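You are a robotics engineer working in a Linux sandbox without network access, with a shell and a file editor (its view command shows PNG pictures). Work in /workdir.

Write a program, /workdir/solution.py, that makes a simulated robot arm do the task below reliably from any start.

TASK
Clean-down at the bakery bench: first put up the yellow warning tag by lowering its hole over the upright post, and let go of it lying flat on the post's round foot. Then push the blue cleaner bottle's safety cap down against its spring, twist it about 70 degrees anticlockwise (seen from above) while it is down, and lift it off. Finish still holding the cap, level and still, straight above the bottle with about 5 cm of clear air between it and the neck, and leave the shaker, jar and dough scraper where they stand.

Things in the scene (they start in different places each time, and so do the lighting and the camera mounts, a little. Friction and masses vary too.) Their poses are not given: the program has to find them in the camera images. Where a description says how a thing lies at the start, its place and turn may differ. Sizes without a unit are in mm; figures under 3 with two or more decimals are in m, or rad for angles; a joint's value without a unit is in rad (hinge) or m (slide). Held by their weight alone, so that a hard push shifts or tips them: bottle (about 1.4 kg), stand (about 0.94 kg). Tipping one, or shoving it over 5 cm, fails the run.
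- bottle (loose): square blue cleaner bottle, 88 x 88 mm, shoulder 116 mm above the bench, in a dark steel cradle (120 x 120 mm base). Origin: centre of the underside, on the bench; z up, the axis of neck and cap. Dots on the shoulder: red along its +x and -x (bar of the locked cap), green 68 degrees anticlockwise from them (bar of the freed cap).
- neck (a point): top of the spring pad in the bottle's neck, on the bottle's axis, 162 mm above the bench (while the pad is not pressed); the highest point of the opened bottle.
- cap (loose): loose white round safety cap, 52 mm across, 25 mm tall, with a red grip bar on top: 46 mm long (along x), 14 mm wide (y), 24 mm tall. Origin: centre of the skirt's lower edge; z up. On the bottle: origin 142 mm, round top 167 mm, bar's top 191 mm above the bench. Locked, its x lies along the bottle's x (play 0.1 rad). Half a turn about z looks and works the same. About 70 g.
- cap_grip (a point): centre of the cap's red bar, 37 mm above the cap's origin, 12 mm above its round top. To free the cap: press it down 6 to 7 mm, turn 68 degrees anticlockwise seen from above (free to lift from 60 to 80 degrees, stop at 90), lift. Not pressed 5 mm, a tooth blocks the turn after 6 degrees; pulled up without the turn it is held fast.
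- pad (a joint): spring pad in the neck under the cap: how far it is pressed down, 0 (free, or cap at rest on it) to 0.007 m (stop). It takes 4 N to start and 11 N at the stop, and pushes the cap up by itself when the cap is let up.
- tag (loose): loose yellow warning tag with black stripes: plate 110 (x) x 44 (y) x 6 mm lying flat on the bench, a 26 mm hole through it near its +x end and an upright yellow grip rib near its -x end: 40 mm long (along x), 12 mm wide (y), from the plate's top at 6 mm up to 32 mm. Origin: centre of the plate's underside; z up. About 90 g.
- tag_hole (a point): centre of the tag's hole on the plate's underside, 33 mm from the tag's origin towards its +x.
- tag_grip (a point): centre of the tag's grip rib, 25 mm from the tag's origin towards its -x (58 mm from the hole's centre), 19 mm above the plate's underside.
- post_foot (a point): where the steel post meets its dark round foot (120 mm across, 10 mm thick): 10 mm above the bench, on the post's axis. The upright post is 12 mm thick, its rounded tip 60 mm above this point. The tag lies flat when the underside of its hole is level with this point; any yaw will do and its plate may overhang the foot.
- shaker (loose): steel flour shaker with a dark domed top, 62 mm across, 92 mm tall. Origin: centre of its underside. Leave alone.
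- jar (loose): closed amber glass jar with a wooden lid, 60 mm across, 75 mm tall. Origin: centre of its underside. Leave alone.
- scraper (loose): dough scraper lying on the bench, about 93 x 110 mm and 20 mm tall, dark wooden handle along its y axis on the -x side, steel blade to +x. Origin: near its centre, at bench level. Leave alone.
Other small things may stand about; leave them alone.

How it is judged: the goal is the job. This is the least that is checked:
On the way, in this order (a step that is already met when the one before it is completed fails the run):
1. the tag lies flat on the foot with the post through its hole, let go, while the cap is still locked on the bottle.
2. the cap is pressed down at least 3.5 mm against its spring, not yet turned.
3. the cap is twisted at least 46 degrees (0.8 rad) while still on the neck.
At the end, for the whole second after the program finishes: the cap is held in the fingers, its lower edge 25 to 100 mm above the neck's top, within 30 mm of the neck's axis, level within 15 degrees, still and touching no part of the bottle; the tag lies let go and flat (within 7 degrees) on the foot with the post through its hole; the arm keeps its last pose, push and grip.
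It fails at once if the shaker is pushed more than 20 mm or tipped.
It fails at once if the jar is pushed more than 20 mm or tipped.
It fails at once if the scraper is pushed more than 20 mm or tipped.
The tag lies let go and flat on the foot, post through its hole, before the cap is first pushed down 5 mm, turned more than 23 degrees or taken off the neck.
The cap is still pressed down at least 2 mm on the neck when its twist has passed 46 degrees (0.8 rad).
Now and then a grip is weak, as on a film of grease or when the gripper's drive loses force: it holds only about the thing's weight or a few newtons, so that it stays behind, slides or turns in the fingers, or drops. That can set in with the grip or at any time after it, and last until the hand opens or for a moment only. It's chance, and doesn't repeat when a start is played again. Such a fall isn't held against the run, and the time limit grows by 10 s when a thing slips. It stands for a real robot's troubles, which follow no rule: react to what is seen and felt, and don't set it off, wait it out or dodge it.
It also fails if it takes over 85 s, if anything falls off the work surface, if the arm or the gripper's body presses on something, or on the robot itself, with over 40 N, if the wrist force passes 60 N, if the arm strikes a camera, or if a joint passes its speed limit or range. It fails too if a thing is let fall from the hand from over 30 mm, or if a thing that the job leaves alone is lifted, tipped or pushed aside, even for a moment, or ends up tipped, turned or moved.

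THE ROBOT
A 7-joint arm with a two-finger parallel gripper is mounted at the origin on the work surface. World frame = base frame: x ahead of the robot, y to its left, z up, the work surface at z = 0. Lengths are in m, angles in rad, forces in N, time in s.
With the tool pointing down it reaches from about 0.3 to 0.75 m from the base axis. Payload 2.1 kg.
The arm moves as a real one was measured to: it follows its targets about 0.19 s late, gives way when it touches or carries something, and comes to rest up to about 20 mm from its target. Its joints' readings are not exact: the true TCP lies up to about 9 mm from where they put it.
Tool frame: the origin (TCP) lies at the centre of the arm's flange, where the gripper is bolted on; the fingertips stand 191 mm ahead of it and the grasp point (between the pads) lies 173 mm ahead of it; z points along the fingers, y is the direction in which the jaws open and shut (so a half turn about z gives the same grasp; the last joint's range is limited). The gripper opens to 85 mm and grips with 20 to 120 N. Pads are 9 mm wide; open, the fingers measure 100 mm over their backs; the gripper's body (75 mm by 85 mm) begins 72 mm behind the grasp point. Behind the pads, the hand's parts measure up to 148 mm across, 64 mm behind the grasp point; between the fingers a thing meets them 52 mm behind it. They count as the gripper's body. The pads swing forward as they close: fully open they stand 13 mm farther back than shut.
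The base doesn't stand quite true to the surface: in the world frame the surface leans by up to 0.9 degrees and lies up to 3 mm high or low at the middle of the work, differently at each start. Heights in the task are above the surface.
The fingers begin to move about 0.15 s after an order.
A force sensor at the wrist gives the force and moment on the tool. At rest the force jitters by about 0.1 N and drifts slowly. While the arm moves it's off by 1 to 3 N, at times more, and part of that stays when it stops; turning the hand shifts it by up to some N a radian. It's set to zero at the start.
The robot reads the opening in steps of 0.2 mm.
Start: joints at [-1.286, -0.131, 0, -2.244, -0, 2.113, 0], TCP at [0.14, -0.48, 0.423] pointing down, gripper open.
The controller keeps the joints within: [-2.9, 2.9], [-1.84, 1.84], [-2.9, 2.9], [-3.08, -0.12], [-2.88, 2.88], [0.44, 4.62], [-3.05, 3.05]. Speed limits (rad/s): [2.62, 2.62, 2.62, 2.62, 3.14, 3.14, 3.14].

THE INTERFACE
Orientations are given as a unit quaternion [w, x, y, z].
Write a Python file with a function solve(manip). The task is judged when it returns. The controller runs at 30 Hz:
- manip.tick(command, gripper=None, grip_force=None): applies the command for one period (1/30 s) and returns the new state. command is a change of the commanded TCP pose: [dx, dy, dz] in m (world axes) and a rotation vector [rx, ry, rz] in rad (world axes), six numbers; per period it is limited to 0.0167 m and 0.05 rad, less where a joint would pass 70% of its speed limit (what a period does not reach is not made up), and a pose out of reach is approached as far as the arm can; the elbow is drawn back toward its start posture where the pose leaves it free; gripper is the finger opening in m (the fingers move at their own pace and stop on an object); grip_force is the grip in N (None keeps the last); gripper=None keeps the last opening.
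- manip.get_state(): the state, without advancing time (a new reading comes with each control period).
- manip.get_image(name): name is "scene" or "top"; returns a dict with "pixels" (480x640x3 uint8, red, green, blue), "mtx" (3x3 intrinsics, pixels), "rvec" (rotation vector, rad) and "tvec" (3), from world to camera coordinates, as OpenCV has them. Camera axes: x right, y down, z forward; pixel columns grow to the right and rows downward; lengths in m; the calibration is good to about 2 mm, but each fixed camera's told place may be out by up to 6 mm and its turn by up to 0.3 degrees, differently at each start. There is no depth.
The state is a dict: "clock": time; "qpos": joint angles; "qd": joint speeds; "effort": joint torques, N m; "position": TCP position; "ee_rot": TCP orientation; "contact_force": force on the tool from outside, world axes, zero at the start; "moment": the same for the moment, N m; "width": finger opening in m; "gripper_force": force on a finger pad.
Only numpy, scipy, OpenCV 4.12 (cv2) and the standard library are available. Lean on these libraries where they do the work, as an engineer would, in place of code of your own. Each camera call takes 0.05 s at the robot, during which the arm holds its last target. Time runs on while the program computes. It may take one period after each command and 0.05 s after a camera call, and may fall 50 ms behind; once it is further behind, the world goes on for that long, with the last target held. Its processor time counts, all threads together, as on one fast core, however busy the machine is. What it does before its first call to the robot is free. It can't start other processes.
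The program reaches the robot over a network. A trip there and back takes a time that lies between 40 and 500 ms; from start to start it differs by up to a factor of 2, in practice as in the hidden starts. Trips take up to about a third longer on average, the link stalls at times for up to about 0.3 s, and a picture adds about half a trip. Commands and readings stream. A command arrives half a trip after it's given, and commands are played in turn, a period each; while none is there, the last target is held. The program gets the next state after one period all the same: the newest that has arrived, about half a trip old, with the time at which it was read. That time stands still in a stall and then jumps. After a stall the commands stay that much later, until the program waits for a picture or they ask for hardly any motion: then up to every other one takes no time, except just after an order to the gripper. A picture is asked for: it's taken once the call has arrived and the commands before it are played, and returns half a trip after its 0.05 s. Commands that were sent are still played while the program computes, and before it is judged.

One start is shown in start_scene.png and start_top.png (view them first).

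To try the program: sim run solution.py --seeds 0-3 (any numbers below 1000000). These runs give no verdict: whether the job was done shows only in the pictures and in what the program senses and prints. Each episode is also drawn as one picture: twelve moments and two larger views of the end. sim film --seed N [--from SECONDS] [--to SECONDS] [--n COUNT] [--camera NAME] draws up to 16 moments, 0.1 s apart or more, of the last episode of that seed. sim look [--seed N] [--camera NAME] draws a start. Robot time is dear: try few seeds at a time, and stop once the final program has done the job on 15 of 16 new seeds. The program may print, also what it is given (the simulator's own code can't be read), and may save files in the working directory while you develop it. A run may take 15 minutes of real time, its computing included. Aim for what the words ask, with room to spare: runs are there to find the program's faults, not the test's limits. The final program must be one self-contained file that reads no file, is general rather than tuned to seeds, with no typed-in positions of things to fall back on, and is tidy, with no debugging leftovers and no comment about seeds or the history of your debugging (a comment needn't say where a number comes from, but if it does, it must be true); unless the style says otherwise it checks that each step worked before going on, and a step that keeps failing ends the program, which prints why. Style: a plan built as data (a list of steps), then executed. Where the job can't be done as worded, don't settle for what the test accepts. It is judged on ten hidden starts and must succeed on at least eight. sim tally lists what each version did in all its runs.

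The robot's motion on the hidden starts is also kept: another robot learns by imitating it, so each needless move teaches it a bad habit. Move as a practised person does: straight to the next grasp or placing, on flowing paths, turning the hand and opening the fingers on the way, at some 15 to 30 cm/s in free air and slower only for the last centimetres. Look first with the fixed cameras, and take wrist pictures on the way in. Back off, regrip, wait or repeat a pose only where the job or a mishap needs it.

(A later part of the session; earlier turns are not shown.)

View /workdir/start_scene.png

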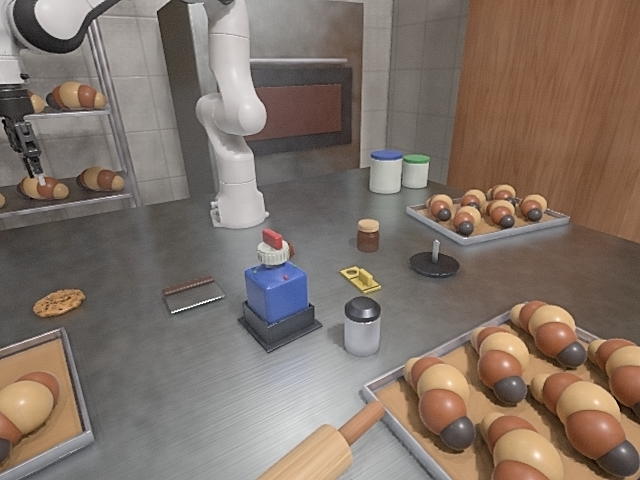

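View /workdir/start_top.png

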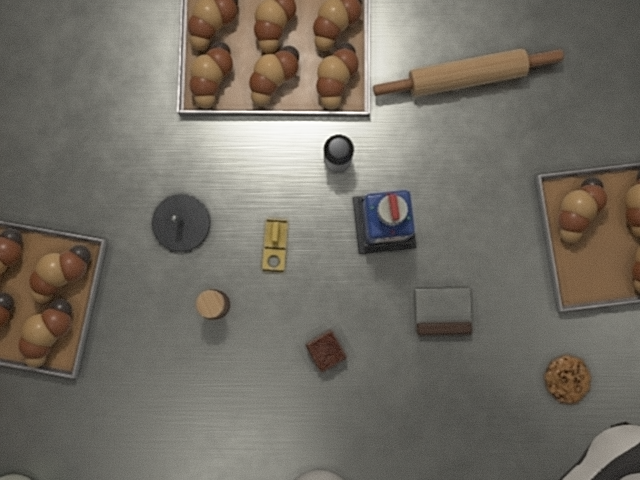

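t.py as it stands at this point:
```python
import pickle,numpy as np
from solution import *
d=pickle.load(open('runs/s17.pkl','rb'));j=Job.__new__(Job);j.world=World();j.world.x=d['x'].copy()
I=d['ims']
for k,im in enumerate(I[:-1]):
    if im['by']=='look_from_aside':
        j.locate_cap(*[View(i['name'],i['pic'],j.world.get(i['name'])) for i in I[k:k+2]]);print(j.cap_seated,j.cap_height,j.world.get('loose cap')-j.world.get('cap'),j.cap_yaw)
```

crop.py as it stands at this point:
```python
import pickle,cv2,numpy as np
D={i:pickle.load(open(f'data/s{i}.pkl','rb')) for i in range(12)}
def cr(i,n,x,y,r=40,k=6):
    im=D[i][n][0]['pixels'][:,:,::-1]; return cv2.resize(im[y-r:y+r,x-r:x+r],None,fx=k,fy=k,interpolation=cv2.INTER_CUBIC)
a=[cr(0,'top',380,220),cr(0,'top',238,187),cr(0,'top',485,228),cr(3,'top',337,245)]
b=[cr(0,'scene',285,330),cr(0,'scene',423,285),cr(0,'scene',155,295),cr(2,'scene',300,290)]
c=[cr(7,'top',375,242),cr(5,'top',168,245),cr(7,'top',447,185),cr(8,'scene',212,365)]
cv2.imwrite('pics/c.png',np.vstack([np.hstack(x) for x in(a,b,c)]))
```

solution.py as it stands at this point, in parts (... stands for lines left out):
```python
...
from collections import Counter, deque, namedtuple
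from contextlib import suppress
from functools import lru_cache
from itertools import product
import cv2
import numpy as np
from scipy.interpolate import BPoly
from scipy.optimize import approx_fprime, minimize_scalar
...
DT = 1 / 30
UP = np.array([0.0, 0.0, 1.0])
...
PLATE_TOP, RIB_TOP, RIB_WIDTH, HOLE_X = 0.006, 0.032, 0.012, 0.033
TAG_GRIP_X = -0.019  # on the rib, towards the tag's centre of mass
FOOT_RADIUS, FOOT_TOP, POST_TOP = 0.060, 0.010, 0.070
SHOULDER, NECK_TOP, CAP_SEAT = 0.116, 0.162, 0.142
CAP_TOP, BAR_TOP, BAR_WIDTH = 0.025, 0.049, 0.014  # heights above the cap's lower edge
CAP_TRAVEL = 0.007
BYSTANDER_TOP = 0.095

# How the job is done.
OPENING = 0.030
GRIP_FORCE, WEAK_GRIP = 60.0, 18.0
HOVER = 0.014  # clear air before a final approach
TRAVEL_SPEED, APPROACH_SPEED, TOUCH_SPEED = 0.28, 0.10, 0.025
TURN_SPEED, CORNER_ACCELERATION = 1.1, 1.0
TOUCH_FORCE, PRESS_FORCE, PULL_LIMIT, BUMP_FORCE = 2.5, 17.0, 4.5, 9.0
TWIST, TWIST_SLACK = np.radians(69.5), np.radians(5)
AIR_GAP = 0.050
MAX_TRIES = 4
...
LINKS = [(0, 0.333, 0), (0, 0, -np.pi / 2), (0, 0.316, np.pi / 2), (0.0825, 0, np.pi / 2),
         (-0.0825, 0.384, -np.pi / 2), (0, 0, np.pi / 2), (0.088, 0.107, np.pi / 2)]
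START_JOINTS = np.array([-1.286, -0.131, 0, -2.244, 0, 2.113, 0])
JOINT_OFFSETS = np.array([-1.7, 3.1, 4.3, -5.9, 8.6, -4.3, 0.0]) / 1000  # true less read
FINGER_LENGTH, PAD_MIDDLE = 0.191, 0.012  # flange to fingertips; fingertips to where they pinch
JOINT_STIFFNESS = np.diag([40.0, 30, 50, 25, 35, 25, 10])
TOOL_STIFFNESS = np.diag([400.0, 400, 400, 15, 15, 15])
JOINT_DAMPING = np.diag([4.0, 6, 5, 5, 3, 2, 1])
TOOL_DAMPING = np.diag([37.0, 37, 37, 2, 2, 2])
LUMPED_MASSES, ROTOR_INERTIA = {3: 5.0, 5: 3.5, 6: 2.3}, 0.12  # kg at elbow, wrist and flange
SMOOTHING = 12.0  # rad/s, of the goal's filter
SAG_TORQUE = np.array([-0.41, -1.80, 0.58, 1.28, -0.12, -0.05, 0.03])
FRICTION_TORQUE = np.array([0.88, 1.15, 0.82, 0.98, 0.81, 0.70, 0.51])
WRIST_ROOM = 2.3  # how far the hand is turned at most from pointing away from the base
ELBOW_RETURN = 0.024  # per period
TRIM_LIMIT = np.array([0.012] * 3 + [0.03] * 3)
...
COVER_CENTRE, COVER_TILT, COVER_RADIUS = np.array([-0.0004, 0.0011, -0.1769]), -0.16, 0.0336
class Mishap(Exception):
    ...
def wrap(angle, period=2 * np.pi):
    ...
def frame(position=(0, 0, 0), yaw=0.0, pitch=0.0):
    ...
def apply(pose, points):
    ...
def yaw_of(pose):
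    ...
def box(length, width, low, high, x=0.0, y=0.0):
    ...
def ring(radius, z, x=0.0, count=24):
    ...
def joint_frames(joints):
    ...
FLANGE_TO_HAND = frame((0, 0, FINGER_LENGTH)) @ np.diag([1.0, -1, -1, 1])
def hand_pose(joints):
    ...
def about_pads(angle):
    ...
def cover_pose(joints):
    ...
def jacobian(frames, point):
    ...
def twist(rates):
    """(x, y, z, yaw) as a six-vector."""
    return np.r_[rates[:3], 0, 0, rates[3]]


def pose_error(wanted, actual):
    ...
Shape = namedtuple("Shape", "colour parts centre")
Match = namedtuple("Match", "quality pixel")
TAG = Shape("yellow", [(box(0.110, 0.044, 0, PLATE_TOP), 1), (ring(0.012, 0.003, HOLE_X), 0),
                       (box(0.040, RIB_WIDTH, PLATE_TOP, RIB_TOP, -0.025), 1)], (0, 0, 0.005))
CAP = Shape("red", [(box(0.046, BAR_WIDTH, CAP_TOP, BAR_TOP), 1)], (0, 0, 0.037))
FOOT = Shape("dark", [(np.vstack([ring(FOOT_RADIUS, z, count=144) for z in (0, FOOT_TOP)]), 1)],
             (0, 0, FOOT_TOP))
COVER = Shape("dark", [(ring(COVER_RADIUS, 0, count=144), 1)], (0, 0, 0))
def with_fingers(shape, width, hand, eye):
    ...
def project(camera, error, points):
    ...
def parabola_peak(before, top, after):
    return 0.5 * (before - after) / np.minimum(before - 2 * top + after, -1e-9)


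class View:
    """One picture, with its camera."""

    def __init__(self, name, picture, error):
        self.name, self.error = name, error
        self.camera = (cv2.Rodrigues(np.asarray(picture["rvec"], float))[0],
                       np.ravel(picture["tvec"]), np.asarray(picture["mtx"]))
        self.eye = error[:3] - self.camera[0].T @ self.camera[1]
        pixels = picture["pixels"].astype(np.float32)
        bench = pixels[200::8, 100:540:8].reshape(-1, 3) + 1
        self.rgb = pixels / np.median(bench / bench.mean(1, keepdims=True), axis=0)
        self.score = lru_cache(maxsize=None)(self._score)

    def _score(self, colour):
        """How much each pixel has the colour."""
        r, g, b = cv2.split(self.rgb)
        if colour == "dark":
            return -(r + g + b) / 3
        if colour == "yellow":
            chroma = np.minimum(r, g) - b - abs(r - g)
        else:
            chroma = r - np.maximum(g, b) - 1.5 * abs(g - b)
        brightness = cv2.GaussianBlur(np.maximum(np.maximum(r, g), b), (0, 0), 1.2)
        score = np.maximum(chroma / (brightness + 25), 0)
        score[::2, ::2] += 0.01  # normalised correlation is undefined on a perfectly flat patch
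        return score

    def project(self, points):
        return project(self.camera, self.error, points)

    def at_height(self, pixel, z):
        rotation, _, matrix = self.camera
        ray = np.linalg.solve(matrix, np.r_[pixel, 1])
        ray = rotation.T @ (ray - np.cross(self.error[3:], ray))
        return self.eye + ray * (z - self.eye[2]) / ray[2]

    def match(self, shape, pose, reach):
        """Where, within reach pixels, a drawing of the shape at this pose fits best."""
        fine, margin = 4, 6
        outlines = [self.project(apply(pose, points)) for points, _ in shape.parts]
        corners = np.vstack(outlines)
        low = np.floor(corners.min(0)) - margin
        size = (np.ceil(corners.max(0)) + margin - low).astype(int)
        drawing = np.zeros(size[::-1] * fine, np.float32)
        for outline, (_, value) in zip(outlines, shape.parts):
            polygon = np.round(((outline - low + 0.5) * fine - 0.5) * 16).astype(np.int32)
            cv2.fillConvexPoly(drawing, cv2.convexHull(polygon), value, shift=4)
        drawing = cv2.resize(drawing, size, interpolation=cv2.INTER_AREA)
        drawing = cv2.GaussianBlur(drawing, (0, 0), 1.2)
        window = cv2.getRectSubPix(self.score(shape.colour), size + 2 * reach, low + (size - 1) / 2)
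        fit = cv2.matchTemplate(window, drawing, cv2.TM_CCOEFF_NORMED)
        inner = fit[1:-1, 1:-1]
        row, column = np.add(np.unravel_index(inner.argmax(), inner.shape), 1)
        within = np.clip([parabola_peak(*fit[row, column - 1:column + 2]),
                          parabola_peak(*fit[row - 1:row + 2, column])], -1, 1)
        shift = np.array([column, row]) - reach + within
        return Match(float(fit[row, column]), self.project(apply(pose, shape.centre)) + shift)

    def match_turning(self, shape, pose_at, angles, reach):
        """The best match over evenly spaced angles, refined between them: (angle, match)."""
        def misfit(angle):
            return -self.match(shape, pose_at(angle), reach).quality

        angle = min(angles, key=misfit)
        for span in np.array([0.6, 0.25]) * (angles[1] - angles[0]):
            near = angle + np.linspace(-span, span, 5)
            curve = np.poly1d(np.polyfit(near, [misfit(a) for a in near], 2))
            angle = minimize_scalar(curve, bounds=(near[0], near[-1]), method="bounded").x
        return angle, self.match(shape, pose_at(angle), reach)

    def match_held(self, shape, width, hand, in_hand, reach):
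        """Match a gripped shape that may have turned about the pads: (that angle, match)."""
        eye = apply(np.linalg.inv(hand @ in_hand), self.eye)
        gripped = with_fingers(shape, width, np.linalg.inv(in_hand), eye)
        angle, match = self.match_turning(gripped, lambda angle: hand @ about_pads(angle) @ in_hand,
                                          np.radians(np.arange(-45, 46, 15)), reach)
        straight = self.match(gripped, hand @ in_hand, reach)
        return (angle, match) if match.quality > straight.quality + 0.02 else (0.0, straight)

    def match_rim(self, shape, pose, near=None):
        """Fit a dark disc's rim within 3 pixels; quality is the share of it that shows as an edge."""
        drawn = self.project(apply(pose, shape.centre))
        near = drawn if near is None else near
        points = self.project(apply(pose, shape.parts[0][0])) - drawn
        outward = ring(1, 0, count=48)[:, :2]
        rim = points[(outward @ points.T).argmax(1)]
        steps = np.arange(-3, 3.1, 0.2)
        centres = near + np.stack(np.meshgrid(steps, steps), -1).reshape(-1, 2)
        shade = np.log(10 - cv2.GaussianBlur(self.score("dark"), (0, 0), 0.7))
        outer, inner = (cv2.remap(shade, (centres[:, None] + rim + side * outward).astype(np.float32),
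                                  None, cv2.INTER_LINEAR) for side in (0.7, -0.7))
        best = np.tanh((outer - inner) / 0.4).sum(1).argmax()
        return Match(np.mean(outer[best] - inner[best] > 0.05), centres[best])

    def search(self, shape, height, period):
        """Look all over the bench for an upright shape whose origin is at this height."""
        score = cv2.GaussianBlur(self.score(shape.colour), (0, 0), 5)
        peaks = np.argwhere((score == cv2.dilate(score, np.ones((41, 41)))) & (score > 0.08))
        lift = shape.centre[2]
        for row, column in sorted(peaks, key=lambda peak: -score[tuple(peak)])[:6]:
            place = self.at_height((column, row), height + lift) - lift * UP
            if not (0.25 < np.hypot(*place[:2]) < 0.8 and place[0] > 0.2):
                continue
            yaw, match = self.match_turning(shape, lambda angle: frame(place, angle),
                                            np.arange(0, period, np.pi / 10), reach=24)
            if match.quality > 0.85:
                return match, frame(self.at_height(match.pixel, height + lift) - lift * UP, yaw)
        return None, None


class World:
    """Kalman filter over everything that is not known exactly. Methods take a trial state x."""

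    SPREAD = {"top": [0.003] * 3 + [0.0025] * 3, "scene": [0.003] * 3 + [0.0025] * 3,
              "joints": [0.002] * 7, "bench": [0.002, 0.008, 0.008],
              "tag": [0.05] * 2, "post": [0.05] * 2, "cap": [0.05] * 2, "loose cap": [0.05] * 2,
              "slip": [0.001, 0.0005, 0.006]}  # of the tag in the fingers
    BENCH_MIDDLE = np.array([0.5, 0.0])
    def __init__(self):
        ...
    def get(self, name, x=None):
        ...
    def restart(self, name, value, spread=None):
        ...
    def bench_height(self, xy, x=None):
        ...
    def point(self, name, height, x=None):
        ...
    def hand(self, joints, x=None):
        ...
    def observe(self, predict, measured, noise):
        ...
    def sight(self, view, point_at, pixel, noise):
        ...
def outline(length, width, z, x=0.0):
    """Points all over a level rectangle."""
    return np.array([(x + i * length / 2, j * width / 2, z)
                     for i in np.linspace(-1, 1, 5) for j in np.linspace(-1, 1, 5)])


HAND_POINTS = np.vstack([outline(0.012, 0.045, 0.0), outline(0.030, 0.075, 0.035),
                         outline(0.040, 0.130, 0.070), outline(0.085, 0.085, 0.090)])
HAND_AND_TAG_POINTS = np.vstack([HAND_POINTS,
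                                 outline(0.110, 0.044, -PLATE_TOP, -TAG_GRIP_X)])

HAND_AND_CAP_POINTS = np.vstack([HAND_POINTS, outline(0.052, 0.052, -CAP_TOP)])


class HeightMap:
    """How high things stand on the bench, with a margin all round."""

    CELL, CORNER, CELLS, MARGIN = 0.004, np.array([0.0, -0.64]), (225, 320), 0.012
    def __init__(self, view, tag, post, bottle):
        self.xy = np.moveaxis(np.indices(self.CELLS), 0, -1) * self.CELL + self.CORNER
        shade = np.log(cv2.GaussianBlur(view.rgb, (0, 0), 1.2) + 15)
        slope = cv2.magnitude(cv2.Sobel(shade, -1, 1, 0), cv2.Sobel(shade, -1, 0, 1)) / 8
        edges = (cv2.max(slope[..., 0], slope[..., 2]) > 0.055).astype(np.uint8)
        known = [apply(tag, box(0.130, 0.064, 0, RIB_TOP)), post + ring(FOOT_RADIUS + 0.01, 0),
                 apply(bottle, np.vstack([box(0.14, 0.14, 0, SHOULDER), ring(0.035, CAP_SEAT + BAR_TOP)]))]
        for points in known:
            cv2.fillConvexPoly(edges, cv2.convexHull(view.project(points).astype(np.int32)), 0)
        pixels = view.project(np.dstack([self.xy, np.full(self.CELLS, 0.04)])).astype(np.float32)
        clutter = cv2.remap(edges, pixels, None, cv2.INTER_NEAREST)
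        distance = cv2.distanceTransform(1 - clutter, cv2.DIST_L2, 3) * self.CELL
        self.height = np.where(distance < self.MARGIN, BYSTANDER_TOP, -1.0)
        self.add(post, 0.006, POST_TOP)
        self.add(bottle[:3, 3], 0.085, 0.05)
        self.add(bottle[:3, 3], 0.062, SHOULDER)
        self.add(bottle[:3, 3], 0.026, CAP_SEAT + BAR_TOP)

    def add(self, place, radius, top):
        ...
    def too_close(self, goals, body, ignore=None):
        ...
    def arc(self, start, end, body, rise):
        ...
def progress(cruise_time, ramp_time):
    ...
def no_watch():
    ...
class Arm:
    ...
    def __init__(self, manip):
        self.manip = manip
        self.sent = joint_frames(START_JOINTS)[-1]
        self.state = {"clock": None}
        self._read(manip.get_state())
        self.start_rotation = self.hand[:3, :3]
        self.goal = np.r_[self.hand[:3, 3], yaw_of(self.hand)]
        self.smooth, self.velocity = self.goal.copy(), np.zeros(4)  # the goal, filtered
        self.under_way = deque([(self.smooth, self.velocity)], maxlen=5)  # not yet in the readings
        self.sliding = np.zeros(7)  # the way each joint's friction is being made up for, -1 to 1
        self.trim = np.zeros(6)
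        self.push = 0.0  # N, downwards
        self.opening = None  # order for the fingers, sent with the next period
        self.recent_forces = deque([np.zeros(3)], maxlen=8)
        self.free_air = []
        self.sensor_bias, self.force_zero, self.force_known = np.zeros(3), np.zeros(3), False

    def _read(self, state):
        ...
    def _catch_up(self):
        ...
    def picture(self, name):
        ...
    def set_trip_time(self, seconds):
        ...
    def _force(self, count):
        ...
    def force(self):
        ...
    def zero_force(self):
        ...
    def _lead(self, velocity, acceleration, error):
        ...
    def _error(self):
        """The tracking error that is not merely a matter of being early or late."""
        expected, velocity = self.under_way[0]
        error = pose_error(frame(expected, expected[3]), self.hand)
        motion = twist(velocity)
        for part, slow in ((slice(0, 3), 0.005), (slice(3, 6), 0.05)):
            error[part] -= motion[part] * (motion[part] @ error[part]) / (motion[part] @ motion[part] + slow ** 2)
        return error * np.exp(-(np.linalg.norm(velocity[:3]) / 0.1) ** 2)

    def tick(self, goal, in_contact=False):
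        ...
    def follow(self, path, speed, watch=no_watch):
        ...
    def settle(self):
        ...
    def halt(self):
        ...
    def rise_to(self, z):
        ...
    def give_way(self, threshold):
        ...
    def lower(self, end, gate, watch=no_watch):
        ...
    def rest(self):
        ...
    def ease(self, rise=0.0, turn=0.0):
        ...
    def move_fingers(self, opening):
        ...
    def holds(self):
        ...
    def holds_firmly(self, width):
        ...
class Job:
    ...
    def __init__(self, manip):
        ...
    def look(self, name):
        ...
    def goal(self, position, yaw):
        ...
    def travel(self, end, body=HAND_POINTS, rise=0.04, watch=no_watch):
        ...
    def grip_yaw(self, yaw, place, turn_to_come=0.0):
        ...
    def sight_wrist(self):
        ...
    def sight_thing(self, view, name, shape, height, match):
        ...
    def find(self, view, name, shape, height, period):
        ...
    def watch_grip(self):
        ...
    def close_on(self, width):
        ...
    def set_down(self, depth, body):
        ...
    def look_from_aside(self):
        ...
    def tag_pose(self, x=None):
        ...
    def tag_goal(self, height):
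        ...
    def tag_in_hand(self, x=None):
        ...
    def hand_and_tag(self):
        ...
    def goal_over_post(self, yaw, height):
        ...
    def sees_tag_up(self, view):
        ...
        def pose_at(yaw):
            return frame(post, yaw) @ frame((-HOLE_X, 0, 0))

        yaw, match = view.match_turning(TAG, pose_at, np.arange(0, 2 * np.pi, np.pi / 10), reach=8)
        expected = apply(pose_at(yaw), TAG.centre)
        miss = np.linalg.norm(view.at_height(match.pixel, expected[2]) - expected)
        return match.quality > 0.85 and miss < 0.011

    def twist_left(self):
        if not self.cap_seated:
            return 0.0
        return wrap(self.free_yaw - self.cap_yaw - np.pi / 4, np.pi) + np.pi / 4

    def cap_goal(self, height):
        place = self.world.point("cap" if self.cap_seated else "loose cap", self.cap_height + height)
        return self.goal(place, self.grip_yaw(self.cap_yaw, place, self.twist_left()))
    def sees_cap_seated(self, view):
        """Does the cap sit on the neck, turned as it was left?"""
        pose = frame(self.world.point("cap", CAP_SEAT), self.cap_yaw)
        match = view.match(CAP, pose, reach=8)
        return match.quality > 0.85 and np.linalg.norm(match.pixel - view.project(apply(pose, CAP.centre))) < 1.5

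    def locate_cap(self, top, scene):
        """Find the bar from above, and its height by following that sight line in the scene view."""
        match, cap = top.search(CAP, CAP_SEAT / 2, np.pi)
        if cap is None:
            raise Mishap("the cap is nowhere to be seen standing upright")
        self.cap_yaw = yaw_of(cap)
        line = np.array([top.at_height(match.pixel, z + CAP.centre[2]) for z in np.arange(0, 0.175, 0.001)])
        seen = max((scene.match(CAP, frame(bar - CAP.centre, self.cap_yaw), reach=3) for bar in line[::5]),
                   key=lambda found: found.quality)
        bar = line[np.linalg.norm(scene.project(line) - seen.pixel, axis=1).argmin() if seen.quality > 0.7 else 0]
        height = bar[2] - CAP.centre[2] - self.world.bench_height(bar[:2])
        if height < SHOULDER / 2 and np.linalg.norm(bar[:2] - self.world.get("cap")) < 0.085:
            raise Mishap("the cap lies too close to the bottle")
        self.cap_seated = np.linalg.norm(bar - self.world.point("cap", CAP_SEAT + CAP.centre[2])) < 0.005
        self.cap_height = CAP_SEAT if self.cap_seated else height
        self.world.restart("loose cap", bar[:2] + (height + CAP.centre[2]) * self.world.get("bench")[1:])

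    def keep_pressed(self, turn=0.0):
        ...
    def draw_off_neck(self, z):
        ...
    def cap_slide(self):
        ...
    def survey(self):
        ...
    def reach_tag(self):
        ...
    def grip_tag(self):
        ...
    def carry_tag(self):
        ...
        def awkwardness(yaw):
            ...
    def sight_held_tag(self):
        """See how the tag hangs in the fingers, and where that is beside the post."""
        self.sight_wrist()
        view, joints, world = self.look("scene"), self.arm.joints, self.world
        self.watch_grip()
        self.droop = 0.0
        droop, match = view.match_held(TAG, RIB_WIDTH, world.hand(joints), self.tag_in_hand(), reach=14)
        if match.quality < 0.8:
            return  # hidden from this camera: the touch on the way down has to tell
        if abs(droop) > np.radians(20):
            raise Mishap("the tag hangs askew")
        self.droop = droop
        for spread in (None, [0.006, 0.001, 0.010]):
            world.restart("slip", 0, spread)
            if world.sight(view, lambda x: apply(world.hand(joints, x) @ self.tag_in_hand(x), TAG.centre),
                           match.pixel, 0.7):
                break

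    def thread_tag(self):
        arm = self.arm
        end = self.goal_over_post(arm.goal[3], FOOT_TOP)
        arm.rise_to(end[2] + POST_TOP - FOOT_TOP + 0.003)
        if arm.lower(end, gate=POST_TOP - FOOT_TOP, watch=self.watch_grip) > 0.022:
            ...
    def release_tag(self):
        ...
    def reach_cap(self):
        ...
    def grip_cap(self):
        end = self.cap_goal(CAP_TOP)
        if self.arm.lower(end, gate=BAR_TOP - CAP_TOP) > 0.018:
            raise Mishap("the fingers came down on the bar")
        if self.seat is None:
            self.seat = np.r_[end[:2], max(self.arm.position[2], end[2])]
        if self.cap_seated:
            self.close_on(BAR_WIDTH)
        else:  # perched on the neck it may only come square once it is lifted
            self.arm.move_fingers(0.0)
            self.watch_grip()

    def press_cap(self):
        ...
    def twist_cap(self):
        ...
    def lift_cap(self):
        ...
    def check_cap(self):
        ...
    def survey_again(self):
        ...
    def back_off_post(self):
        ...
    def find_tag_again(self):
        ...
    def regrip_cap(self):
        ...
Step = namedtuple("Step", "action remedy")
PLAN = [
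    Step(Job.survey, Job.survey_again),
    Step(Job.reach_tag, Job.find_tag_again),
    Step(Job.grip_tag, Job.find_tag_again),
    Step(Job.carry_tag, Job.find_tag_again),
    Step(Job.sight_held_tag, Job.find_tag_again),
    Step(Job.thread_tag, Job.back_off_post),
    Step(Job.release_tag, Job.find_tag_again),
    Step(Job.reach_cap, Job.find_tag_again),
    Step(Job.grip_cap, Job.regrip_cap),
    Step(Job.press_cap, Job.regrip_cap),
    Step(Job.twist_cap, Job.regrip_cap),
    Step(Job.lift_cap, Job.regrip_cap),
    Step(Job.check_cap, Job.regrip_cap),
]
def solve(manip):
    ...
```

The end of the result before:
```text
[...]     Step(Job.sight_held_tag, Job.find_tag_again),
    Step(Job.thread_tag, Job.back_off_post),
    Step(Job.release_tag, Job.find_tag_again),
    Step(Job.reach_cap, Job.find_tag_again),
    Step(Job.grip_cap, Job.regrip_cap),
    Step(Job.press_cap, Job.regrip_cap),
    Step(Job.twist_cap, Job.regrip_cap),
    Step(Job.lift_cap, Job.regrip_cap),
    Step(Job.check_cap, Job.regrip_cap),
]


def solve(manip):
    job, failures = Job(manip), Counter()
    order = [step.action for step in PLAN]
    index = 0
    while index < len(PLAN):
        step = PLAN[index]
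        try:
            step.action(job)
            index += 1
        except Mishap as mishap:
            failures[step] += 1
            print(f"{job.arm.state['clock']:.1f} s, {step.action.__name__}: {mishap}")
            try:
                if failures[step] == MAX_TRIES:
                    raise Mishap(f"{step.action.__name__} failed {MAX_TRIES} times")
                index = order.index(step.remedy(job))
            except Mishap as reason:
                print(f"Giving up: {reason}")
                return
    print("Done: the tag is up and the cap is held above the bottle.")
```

```bash
cd /workdir; python3 - <<'E'
import re
s=open('solution.py').read()
def rep(a,b):
    global s
    assert s.count(a)==1,(a,s.count(a)); s=s.replace(a,b)
s=re.sub(r'\btwist\(','six_vector(',s)
rep('"""(x, y, z, yaw) as a six-vector."""','"""(x, y, z, yaw) as a shift and a rotation vector."""')
rep('''        if abs(droop) > np.radians(20):
            raise Mishap("the tag hangs askew")
        self.droop = droop
        for spread in (None, [0.006, 0.001, 0.010]):
            world.restart("slip", 0, spread)
            if world.sight(view, lambda x: apply(world.hand(joints, x) @ self.tag_in_hand(x), TAG.centre),
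                           match.pixel, 0.7):
                break
''','''        self.droop = droop
        if abs(droop) > np.radians(20):
            raise Mishap("the tag hangs askew")

        def centre(x):
            return apply(world.hand(joints, x) @ self.tag_in_hand(x), TAG.centre)

        for spread in (World.SPREAD["slip"], World.BIG_SLIP):
            world.restart("slip", 0, spread)
            if world.sight(view, centre, match.pixel, 0.7):
                break
''')
rep('''    BENCH_MIDDLE =''','''    BIG_SLIP = [0.006, 0.001, 0.010]
    BENCH_MIDDLE =''')
rep('gate=BAR_TOP - CAP_TOP) > 0.018:','gate=BAR_TOP - CAP_TOP) > (0.009 if self.cap_seated else 0.018):')
rep('''HAND_AND_TAG_POINTS = np.vstack([HAND_POINTS,
                                 outline(0.110, 0.044, -PLATE_TOP, -TAG_GRIP_X)])

''','''HAND_AND_TAG_POINTS = np.vstack([HAND_POINTS, outline(0.110, 0.044, -PLATE_TOP, -TAG_GRIP_X)])
''')
rep('''            error[part] -= motion[part] * (motion[part] @ error[part]) / (motion[part] @ motion[part] + slow ** 2)
''','''            way = motion[part]
            error[part] -= way * (way @ error[part]) / (way @ way + slow ** 2)
''')
rep('''        return match.quality > 0.85 and np.linalg.norm(match.pixel - view.project(apply(pose, CAP.centre))) < 1.5
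''','''        off = np.linalg.norm(match.pixel - view.project(apply(pose, CAP.centre)))
        return match.quality > 0.85 and off < 1.5
''')
rep('''        bar = line[np.linalg.norm(scene.project(line) - seen.pixel, axis=1).argmin() if seen.quality > 0.7 else 0]
''','''        nearest = np.linalg.norm(scene.project(line) - seen.pixel, axis=1).argmin()
        bar = line[nearest if seen.quality > 0.7 else 0]  # hidden from the side, it must be low down
''')
rep('''    def twist_left(self):
''','''    def twist_left(self):
        """The turn that would free the cap, which is the same after half a turn."""
''')
rep('''    def at_height(self, pixel, z):
''','''    def at_height(self, pixel, z):
        """The point at height z that the pixel shows."""
''')
rep('''        self.xy = np.moveaxis''','''        """Any edge in the top view that is not of the three known things counts as a bystander."""
        self.xy = np.moveaxis''')
rep('''# How the job is done.''','''# How the job is done, in m, rad, s and N.''')
rep('''        self.trim = np.zeros(6)
''','''        self.trim = np.zeros(6)  # integral of the tracking error
''')
rep('''        self.free_air = []
''','''        self.free_air = []  # (turn since the start, force read), for learning the sensor's offset
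''')
open('solution.py','w').write(s)
E
awk 'length>112' solution.py; mkdir -p looks; for i in $(seq 500 559); do f=$(sim look --seed $i --camera top | awk '{print $2}'); mv $f looks/t$i.png; done
cat > t.py <<'E'
import pickle,numpy as np,cv2
from solution import *
c=pickle.load(open('data/s6.pkl','rb'))['top'][0];R=[];ims=[]
for i in range(500,560):
    im=cv2.imread(f'looks/t{i}.png');v=View('top',dict(c,pixels=im[:,:,::-1]),np.zeros(6))
    m,t=v.search(TAG,0,2*np.pi);mc,cp=v.search(CAP,CAP_SEAT,np.pi);f=v.match(FOOT,frame((.5,0,0)),210)
    R.append([m.quality if m else 0,mc.quality if mc else 0,f.quality])
    for x,col in((m,(0,255,0)),(mc,(255,255,0)),(f,(255,0,255))):
        if x: cv2.circle(im,x.pixel.astype(int),40,col,3)
    ims.append(cv2.resize(im[80:400,60:580],None,fx=.6,fy=.6,interpolation=cv2.INTER_AREA))
R=np.array(R);print(R.min(0),R.argmin(0)+500,np.median(R,0))
cv2.imwrite('pics/c.png',np.vstack([np.hstack(ims[i:i+6]) for i in range(0,60,6)]))
E
python3 t.py
```

View /workdir/pics/c.png

```text
[0.95682824 0.88988972 0.87062937] [533 544 539] [0.97422609 0.93442646 0.95101669]
```

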